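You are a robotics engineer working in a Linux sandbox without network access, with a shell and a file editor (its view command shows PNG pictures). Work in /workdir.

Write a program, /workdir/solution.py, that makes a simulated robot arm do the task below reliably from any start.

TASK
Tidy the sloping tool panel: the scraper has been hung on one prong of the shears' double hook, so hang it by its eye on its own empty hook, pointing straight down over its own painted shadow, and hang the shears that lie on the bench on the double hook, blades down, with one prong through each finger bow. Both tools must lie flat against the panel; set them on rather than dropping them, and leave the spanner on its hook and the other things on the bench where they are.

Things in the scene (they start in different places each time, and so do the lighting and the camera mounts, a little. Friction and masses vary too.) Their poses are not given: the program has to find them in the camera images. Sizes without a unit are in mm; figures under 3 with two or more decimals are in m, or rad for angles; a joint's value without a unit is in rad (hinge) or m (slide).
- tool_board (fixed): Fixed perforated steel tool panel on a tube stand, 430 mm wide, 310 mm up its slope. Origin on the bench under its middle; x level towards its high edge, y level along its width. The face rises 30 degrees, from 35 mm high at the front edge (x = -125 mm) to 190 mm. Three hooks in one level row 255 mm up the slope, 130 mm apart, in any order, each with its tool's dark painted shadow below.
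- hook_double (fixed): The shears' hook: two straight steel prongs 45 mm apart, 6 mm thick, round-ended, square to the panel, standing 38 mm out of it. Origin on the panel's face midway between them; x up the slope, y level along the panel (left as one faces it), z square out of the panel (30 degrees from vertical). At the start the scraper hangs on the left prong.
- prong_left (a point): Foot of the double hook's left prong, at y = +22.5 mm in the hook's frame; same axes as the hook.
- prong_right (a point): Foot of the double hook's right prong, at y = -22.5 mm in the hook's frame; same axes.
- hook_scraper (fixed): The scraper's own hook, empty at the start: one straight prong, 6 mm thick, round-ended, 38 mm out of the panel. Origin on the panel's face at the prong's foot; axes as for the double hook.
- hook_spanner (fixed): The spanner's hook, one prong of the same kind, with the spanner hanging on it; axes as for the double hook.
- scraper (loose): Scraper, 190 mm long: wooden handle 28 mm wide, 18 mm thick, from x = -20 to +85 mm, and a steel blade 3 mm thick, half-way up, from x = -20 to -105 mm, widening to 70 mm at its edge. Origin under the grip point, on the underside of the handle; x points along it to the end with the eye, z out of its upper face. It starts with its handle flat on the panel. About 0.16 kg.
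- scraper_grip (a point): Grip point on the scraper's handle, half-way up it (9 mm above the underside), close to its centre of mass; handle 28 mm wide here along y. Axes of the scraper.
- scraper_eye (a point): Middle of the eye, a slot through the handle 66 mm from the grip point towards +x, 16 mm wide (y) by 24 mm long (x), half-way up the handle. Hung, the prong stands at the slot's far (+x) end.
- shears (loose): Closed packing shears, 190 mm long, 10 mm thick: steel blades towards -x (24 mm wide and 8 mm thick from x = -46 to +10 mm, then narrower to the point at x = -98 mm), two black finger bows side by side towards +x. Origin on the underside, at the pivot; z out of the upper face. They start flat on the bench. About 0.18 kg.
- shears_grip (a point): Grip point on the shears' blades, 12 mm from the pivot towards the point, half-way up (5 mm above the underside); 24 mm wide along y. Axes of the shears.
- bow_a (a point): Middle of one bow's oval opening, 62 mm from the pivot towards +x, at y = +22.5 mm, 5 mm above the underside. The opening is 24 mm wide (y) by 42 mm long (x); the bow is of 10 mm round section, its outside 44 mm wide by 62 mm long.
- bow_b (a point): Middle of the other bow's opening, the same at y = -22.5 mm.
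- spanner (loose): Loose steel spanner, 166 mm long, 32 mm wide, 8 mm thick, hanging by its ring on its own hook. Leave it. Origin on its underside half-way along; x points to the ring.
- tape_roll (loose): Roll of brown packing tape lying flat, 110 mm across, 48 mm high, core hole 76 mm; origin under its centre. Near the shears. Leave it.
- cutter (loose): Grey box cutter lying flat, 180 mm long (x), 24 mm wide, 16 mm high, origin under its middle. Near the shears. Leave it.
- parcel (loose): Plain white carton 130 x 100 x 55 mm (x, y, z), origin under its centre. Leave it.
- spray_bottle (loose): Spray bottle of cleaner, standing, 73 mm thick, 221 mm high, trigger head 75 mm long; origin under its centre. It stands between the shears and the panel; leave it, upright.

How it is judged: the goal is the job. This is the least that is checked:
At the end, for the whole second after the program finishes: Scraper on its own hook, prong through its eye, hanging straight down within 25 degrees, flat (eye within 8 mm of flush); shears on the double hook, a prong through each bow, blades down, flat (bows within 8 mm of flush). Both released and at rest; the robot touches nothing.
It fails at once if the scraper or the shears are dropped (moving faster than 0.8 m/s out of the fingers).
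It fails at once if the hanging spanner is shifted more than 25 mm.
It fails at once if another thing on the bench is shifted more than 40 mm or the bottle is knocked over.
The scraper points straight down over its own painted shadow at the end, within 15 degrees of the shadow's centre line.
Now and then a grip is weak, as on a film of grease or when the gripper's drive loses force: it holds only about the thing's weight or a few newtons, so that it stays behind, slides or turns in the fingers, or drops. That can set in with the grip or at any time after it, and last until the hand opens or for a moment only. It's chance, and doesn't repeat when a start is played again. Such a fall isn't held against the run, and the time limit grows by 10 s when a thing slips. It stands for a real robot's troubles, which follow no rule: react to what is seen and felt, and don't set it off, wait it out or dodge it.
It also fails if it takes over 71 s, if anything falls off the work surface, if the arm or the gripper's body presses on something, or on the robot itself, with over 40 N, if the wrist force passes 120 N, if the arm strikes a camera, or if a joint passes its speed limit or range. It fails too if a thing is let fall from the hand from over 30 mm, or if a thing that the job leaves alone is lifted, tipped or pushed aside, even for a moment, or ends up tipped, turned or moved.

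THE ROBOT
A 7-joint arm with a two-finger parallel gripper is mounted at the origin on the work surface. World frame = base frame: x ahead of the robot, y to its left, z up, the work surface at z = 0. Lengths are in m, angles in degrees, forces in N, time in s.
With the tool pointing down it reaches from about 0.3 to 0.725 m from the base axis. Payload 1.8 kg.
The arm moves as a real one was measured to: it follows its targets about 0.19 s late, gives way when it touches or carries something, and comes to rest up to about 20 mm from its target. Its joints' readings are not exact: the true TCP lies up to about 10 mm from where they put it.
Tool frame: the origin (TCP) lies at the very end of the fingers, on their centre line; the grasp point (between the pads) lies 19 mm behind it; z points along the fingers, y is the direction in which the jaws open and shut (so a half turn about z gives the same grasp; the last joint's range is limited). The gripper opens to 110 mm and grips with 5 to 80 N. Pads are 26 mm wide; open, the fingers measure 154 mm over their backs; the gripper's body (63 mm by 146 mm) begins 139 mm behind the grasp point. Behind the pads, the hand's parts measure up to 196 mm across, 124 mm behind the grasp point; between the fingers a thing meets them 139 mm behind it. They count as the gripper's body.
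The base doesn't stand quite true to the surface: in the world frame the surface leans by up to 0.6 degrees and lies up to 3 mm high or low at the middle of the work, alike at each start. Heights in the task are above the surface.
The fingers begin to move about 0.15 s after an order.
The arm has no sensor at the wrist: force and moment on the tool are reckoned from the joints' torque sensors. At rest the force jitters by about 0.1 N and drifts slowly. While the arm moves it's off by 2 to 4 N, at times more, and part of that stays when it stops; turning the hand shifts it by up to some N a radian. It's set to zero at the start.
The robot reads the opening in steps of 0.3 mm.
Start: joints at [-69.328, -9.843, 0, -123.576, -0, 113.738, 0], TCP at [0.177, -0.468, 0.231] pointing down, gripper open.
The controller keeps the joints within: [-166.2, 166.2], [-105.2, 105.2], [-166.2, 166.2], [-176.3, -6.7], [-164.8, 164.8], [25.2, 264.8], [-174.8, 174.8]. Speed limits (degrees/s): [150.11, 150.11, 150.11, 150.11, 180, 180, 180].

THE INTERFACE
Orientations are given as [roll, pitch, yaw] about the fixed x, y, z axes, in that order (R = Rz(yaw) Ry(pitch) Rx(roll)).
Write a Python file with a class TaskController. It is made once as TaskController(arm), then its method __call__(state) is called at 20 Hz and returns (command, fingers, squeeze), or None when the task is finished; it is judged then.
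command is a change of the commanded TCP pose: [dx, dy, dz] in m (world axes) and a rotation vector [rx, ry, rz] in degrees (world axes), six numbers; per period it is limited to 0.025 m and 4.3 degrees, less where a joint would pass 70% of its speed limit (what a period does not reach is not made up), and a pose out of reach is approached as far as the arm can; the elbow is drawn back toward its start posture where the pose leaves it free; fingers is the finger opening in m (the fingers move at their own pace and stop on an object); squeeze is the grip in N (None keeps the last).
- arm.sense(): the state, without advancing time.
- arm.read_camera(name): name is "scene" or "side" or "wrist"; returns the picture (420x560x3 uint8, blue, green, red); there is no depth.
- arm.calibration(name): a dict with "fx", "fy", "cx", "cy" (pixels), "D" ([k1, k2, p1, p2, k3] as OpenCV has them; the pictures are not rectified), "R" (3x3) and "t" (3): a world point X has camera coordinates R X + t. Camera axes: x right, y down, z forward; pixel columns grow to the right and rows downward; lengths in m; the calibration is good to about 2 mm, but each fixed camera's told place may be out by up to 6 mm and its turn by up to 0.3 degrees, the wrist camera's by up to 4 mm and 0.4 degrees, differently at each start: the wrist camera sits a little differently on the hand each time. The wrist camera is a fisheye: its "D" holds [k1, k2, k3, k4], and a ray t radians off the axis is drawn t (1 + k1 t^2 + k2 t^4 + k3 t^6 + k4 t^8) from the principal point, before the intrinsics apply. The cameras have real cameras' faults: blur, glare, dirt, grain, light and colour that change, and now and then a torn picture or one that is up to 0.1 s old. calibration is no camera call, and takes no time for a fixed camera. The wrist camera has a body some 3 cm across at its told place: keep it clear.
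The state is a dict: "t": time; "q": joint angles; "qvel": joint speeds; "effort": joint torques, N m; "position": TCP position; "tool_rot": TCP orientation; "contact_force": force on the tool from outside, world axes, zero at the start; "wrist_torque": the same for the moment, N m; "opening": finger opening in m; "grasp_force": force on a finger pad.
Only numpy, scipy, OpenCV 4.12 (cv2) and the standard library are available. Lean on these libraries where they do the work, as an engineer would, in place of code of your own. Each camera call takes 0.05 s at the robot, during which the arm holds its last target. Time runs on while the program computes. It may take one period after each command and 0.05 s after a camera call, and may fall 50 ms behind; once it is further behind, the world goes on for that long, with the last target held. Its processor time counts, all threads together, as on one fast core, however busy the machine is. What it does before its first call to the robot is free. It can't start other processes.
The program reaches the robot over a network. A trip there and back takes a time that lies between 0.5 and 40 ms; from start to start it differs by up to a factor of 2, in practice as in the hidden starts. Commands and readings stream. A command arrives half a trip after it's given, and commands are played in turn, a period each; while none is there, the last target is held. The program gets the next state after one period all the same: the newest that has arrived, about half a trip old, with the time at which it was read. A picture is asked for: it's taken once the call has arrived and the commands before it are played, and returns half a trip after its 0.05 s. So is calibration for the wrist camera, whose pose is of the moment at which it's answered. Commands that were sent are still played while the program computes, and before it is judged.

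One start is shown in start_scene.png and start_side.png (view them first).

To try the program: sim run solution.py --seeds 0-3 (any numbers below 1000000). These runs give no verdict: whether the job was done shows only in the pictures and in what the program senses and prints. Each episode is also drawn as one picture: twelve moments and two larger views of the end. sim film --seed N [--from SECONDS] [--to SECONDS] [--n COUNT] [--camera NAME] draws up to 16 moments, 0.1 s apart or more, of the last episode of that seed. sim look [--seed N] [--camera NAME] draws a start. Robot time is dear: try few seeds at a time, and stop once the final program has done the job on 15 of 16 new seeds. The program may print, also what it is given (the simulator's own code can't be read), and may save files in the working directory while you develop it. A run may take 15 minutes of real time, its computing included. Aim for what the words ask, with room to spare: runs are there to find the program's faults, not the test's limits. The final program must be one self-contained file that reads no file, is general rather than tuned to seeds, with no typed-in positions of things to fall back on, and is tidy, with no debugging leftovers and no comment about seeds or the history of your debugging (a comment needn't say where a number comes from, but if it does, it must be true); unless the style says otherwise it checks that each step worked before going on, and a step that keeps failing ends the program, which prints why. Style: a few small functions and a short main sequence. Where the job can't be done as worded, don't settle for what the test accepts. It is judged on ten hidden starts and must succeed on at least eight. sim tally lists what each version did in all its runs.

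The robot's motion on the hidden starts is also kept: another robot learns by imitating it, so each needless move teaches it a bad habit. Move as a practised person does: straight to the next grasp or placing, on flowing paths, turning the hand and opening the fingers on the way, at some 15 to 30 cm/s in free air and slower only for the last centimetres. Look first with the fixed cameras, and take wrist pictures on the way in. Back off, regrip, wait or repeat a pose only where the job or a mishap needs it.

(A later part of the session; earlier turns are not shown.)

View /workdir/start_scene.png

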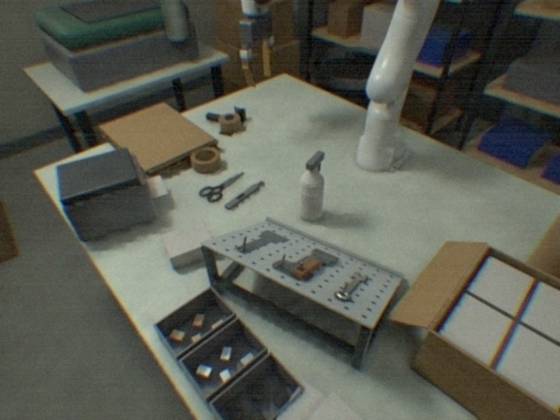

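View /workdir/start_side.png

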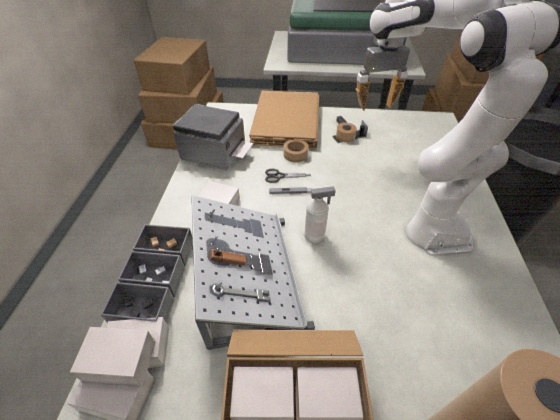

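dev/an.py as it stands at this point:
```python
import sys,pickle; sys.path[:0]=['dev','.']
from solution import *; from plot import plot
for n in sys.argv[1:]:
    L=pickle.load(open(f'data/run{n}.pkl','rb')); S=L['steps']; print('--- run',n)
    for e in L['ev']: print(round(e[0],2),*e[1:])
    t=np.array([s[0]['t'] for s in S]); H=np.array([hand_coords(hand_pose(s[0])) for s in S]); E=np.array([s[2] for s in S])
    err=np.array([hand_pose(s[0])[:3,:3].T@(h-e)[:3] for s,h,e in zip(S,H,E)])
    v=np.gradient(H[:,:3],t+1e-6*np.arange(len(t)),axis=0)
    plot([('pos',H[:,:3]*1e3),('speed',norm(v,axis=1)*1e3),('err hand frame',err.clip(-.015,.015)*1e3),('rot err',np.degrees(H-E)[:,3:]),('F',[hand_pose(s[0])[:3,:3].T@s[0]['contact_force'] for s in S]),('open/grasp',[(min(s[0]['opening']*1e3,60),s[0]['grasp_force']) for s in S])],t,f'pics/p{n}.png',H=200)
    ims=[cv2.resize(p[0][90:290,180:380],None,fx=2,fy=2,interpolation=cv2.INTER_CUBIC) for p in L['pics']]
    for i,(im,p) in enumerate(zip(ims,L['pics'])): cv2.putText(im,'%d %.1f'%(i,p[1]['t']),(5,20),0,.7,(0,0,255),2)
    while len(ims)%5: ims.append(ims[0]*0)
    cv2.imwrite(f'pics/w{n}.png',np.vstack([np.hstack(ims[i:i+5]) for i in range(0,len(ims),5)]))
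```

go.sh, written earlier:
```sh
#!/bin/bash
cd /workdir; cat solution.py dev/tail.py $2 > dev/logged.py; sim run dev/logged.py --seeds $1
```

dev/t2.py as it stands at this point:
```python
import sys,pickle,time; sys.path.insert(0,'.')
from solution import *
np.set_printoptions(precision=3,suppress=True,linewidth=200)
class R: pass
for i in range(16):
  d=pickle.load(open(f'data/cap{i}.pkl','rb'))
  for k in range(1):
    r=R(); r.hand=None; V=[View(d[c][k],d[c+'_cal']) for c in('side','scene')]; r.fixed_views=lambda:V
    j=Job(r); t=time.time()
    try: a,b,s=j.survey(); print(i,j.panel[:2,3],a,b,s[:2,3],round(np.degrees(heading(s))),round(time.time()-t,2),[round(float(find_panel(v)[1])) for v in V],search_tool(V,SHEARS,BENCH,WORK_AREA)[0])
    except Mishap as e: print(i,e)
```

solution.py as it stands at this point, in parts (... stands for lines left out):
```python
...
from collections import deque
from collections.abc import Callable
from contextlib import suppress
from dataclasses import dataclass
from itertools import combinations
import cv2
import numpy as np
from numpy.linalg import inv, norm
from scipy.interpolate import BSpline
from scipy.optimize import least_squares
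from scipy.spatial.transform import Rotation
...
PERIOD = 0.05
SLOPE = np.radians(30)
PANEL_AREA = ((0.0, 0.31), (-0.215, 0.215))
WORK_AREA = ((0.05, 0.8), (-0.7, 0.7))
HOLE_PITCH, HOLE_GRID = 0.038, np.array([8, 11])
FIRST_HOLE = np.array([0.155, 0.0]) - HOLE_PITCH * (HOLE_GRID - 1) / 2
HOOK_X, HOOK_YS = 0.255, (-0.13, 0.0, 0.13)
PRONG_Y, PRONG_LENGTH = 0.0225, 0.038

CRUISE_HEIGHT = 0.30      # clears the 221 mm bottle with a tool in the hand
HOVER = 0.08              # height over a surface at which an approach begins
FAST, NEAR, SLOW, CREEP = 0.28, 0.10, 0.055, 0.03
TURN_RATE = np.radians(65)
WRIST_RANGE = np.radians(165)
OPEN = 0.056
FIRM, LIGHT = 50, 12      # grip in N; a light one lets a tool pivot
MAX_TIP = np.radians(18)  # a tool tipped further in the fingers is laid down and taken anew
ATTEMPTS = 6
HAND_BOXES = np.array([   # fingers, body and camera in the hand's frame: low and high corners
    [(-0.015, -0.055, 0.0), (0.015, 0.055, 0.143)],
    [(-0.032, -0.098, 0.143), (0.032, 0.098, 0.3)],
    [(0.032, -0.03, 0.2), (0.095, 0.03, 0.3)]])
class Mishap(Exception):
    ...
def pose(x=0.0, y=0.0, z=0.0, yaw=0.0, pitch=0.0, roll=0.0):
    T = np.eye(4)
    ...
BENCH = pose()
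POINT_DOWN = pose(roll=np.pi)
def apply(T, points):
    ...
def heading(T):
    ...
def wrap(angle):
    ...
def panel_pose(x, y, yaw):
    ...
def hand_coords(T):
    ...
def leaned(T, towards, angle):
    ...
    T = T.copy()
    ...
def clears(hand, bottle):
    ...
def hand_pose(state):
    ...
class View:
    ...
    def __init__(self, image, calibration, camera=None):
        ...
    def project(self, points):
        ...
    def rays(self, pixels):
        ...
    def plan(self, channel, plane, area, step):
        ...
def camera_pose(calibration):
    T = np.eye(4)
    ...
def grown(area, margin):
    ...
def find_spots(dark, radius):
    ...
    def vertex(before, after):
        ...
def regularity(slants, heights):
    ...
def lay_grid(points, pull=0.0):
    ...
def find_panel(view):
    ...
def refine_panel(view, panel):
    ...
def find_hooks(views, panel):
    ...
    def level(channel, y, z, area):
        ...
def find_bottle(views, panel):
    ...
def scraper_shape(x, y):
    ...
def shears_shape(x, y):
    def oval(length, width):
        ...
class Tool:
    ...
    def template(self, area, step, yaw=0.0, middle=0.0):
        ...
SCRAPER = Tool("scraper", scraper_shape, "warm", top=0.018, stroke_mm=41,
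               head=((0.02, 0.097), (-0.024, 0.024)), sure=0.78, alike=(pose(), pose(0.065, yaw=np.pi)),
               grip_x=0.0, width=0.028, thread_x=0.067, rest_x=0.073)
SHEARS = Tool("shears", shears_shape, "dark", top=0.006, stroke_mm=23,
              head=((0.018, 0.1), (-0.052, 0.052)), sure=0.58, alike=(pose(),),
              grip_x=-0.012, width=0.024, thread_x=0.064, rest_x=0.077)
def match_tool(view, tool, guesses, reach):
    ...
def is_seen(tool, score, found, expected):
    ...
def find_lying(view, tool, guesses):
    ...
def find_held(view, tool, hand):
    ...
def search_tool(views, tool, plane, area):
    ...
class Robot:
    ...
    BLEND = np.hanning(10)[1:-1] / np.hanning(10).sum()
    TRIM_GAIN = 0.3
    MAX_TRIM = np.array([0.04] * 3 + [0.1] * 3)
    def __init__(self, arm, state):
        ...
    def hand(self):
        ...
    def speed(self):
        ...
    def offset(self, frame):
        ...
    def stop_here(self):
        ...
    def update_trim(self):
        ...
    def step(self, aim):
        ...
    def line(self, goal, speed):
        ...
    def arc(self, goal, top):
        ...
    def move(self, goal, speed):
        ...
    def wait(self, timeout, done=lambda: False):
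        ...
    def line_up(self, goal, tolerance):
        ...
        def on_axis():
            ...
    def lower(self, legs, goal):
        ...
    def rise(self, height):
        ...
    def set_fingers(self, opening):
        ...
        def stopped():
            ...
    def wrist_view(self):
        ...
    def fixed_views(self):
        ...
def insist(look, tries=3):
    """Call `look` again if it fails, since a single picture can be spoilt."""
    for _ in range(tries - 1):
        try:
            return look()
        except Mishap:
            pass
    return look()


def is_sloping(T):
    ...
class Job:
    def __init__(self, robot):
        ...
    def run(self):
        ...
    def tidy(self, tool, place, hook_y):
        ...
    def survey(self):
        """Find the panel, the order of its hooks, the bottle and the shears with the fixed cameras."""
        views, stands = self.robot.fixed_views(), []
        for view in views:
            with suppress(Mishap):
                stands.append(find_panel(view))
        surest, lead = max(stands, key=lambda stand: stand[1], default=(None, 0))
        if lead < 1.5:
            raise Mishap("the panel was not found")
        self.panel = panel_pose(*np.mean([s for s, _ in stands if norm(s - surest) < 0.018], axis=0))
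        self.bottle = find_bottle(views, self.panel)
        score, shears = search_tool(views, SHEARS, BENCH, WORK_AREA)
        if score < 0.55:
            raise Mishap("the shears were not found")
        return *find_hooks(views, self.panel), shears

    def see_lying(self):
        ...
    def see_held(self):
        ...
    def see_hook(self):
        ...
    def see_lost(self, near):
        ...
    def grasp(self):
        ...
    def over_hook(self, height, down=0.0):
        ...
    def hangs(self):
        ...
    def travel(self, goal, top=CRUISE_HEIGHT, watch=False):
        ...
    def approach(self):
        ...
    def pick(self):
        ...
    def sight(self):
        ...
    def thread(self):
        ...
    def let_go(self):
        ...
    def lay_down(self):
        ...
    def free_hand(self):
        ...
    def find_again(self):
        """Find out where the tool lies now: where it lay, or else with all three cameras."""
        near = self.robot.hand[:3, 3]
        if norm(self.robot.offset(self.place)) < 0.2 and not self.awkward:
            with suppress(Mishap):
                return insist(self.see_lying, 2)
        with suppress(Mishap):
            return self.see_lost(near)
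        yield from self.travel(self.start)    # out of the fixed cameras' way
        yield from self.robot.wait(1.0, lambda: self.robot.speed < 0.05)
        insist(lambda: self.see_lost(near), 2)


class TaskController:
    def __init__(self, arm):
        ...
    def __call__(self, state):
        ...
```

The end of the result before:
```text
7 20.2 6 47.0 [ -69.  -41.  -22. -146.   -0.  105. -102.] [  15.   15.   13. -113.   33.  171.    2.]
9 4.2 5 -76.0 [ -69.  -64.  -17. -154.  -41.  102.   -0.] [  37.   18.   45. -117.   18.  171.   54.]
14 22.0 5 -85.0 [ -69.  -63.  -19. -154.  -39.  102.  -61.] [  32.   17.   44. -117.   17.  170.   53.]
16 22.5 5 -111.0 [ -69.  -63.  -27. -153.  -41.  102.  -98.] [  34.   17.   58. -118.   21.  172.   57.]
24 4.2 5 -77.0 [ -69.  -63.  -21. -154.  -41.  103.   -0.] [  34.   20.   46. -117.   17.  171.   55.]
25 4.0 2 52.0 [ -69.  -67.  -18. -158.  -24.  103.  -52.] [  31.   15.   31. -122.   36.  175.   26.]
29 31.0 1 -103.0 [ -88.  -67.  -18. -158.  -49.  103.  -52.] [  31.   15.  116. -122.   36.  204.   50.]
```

```bash
cd /workdir; python3 - <<'E'
s=open('solution.py').read()
def rep(a,b):
    global s
    assert s.count(a)==1,(a,s.count(a)); s=s.replace(a,b)
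rep('''        surest, lead = max(stands, key=lambda stand: stand[1], default=(None, 0))
        if lead < 1.5:
            raise Mishap("the panel was not found")
''','''        if not stands:
            raise Mishap("the panel was not found")
        surest, _ = max(stands, key=lambda stand: stand[1])
''')
rep('''        try:
            return look()
        except Mishap:
            pass
''','''        with suppress(Mishap):
            return look()
''')
rep("CREEP = 0.28, 0.10, 0.055, 0.03","CREEP = 0.28, 0.10, 0.055, 0.03    # m/s")
rep("OPEN = 0.056\n","OPEN = 0.056              # finger opening on the way in and out\n")
rep("WRIST_RANGE = np.radians(165)\n","WRIST_RANGE = np.radians(165)    # keeps the last joint off its limits\n")
open('solution.py','w').write(s)
E
sed -i 's/for k in range(1)/for k in range(3)/' dev/t2.py; python3 dev/t2.py | awk '{print $1,$4,$5,$6}' | uniq -c | tr '\n' ';'; echo; sim run solution.py --seeds 100-107
```

```text
      3 0 0.13 -0.13 [;      2 1 -0.13 0.13 [;      1 1 ] -0.13 0.13;      3 2 0.0 -0.13 [;      3 3 0.0 0.13 [;      3 4 0.13 0.0 [;      3 5 -0.13 0.0 [;      3 6 0.13 -0.13 [;      3 7 0.13 0.0 [;      3 8 0.13 -0.13 [;      3 9 0.13 0.0 [;      3 10 -0.13 0.0 [;      2 11 0.0 -0.13 [;      1 11 ] 0.0 -0.13;      3 12 0.0 0.13 [;      3 13 ] 0.13 0.0;      3 14 0.13 -0.13 [;      3 15 0.13 -0.13 [;
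seed 100: ran (25.82 s, 0.2 s of it while the program computed)
  peaks (forces smoothed over 0.04 s; joint_speed as a share of its limit): {'wrist_N': 14.26, 'joint_speed': 0.34}
  printed:
    done: both tools were seen hanging on their hooks
seed 101: ran (25.53 s, 0.12 s of it while the program computed)
  peaks (forces smoothed over 0.04 s; joint_speed as a share of its limit): {'wrist_N': 11.73, 'joint_speed': 0.33}
  printed:
    done: both tools were seen hanging on their hooks
seed 102: ran (26.75 s, 0.14 s of it while the program computed)
  peaks (forces smoothed over 0.04 s; joint_speed as a share of its limit): {'wrist_N': 12.74, 'joint_speed': 0.35}
  printed:
    done: both tools were seen hanging on their hooks
seed 103: ran (27.99 s, 0.17 s of it while the program computed)
  peaks (forces smoothed over 0.04 s; joint_speed as a share of its limit): {'wrist_N': 12.08, 'joint_speed': 0.34}
  printed:
    done: both tools were seen hanging on their hooks
seed 104: ran (27.9 s, 0.17 s of it while the program computed)
  peaks (forces smoothed over 0.04 s; joint_speed as a share of its limit): {'wrist_N': 14.02, 'joint_speed': 0.42}
  printed:
    done: both tools were seen hanging on their hooks
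seed 105: ran (26.65 s, 0.18 s of it while the program computed)
  peaks (forces smoothed over 0.04 s; joint_speed as a share of its limit): {'wrist_N': 12.6, 'joint_speed': 0.33}
  printed:
    done: both tools were seen hanging on their hooks
seed 106: ran (27.19 s, 0.17 s of it while the program computed)
  peaks (forces smoothed over 0.04 s; joint_speed as a share of its limit): {'wrist_N': 12.22, 'joint_speed': 0.35}
  printed:
    done: both tools were seen hanging on their hooks
seed 107: ran (27.39 s, 0.23 s of it while the program computed)
  peaks (forces smoothed over 0.04 s; joint_speed as a share of its limit): {'wrist_N': 14.5, 'joint_speed': 0.35}
  printed:
    done: both tools were seen hanging on their hooks
seed 100 drawn, picture: /workdir/pics/film_59_100.png
seed 101 drawn, picture: /workdir/pics/film_59_101.png
seed 102 drawn, picture: /workdir/pics/film_59_102.png
seed 103 drawn, picture: /workdir/pics/film_59_103.png
seed 104 drawn, picture: /workdir/pics/film_59_104.png
seed 105 drawn, picture: /workdir/pics/film_59_105.png
seed 106 drawn, picture: /workdir/pics/film_59_106.png
seed 107 drawn, picture: /workdir/pics/film_59_107.png
8 run
```

```bash
cd /workdir; sim run solution.py --seeds 108-115 | grep -v drawn; python3 - <<'E'
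import cv2,glob,numpy as np
f=lambda s:cv2.imread(sorted(glob.glob(f'pics/film_*_{s}.png'))[-1])
W=[];B=[]
for s in range(100,116):
    im=f(s); w=cv2.resize(im[815:965,170:430],None,fx=1.9,fy=1.9,interpolation=cv2.INTER_CUBIC); cv2.putText(w,str(s),(5,22),0,.8,(0,0,255),2); W.append(w)
    B.append(cv2.resize(np.hstack([im[50:170,70:200],im[500:620,970:1100]]),None,fx=1.9,fy=1.9,interpolation=cv2.INTER_CUBIC))
for n,A in (('z',W),('z2',B)): cv2.imwrite(f'pics/{n}.png',np.vstack([np.hstack(A[i:i+4]) for i in range(0,16,4)]))
E
```

View /workdir/pics/z.png

View /workdir/pics/z2.png

```text
seed 108: ran (27.18 s, 0.17 s of it while the program computed)
  peaks (forces smoothed over 0.04 s; joint_speed as a share of its limit): {'wrist_N': 11.01, 'joint_speed': 0.31}
  printed:
    done: both tools were seen hanging on their hooks
seed 109: ran (29.47 s, 0.16 s of it while the program computed)
  peaks (forces smoothed over 0.04 s; joint_speed as a share of its limit): {'wrist_N': 12.2, 'joint_speed': 0.68}
  printed:
    done: both tools were seen hanging on their hooks
seed 110: ran (26.9 s, 0.18 s of it while the program computed)
  peaks (forces smoothed over 0.04 s; joint_speed as a share of its limit): {'wrist_N': 11.25, 'joint_speed': 0.3}
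  printed:
    done: both tools were seen hanging on their hooks
seed 111: ran (26.66 s, 0.39 s of it while the program computed)
  peaks (forces smoothed over 0.04 s; joint_speed as a share of its limit): {'wrist_N': 12.0, 'joint_speed': 0.34}
  printed:
    done: both tools were seen hanging on their hooks
seed 112: ran (27.31 s, 0.19 s of it while the program computed)
  peaks (forces smoothed over 0.04 s; joint_speed as a share of its limit): {'wrist_N': 12.57, 'joint_speed': 0.45}
  printed:
    done: both tools were seen hanging on their hooks
seed 113: ran (28.23 s, 0.17 s of it while the program computed)
  peaks (forces smoothed over 0.04 s; joint_speed as a share of its limit): {'wrist_N': 11.99, 'joint_speed': 0.48}
  printed:
    done: both tools were seen hanging on their hooks
seed 114: ran (26.01 s, 0.19 s of it while the program computed)
  peaks (forces smoothed over 0.04 s; joint_speed as a share of its limit): {'wrist_N': 12.37, 'joint_speed': 0.33}
  printed:
    done: both tools were seen hanging on their hooks
seed 115: ran (26.83 s, 0.22 s of it while the program computed)
  peaks (forces smoothed over 0.04 s; joint_speed as a share of its limit): {'wrist_N': 12.64, 'joint_speed': 0.28}
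  printed:
    done: both tools were seen hanging on their hooks
8 run
```

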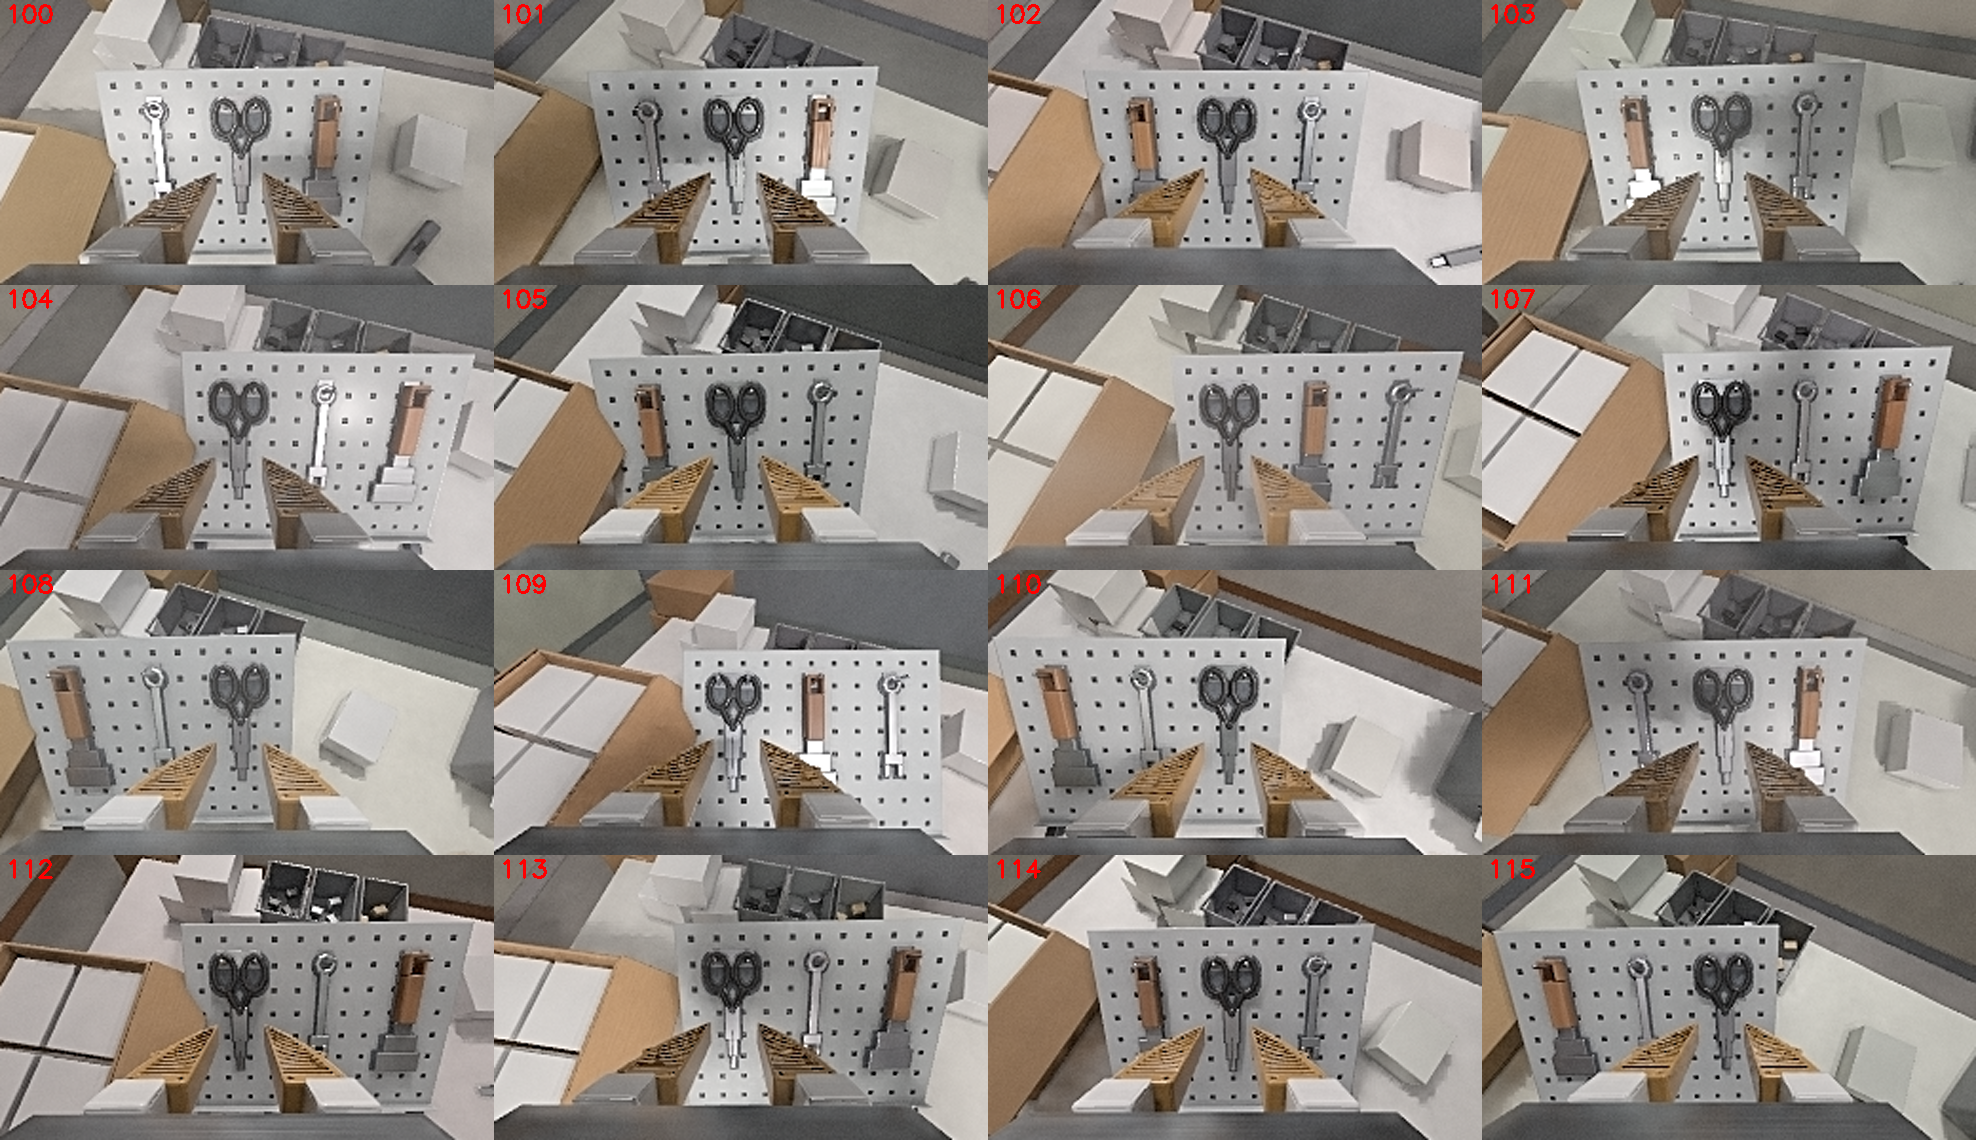

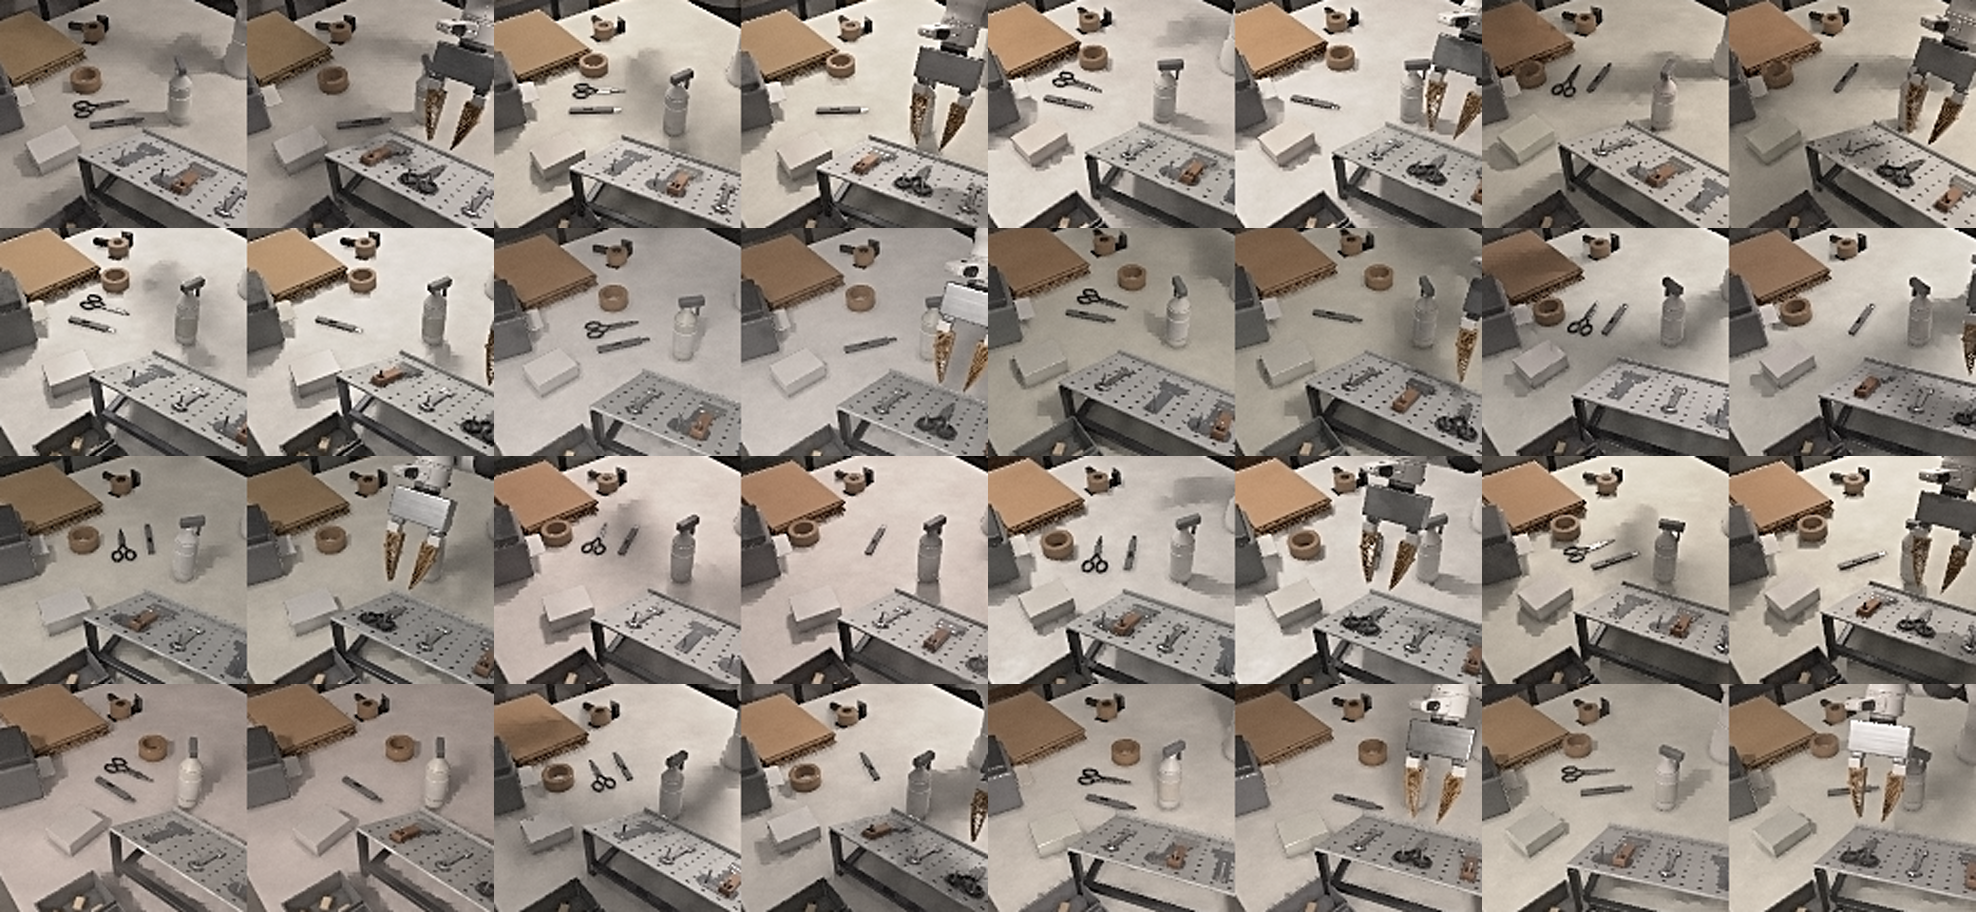

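```bash
cd /workdir; dev/go.sh 109 | grep -v drawn; python3 dev/an.py 31 | grep -v -e HANGS -e refine | tail -28; dev/go.sh 17 dev/tam_drop.py | grep -v drawn
```

```text
seed 109: ran (49.2 s, 0.18 s of it while the program computed)
  peaks (forces smoothed over 0.04 s; joint_speed as a share of its limit): {'wrist_N': 12.33, 'joint_speed': 0.69}
  printed:
    27.7 s: the shears could not be lined up with the hook
    done: both tools were seen hanging on their hooks
    log 31
1 run
24.79 find_held [12.0, -2.5, 0.0, -0.9, 0.0, -0.0] 8
26.19   score 0.643 9
26.19   score 0.685 9
26.19 find_held [13.0, -4.1, -3.0, 0.3, 13.0, 0.1] 9
27.69   score 0.763 10
27.69   score 0.754 10
27.69 find_held [12.0, -2.8, 0.0, -0.6, 0.0, -0.0] 10
34.29 touch [-0.4, 0.0, 2.2, 0.6, -0.2, -0.1] -1
36.2   score 0.941 11
36.2 find_lying [1.0, -7.9, 0.0, 1.5, 0.0, 0.0] 11
36.8   score 0.942 12
36.8 find_lying [0.0, -0.0, 0.0, 0.0, 0.0, 0.0] 12
38.5 touch [0.2, -0.7, -0.1, 0.0, -0.0, -0.1] -1
39.65   score 0.904 13
39.65   score 0.749 13
39.65 find_held [13.4, -3.8, 0.0, 2.2, 0.0, 0.0] 13
42.45   score 0.907 14
42.45   score 0.771 14
42.45 find_held [13.2, -2.6, -0.0, 1.5, 0.0, -0.0] 14
43.75   score 0.8 15
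43.75   score 0.681 15
43.75 find_held [13.2, -2.9, 0.0, 2.0, 0.0, -0.0] 15
44.4   score 0.765 16
44.4   score 0.665 16
44.4 find_held [13.3, -2.6, -0.0, 1.9, 0.0, -0.0] 16
46.2 touch [0.9, 0.3, -1.1, -0.0, -0.1, -0.1] -1
47.4   score 0.762 17
47.4 find_lying [-1.7, 1.5, -0.0, -0.3, 0.0, 0.0] 17
seed 17: ran (51.53 s, 0.39 s of it while the program computed)
  peaks (forces smoothed over 0.04 s; joint_speed as a share of its limit): {'wrist_N': 11.77, 'joint_speed': 0.33}
  printed:
    TAMPER scraper 7.3333 [0.60257313 0.19574103 0.20594612]
    7.8 s: the scraper slipped from the fingers
    15.3 s: the scraper had to be taken askew and must be laid down first
    TAMPER shears 37.925 [0.55057135 0.2010426  0.24958785]
    38.6 s: the shears turned in the fingers
    38.6 s: the shears slipped from the fingers
    45.0 s: the fingers did not close on the shears
    46.8 s: the shears cannot be reached without touching the bottle
    47.9 s: the shears cannot be reached without touching the bottle
    49.1 s: the shears cannot be reached without touching the bottle
    giving up: the shears could not be hung in 6 attempts
    log 32
1 run
```

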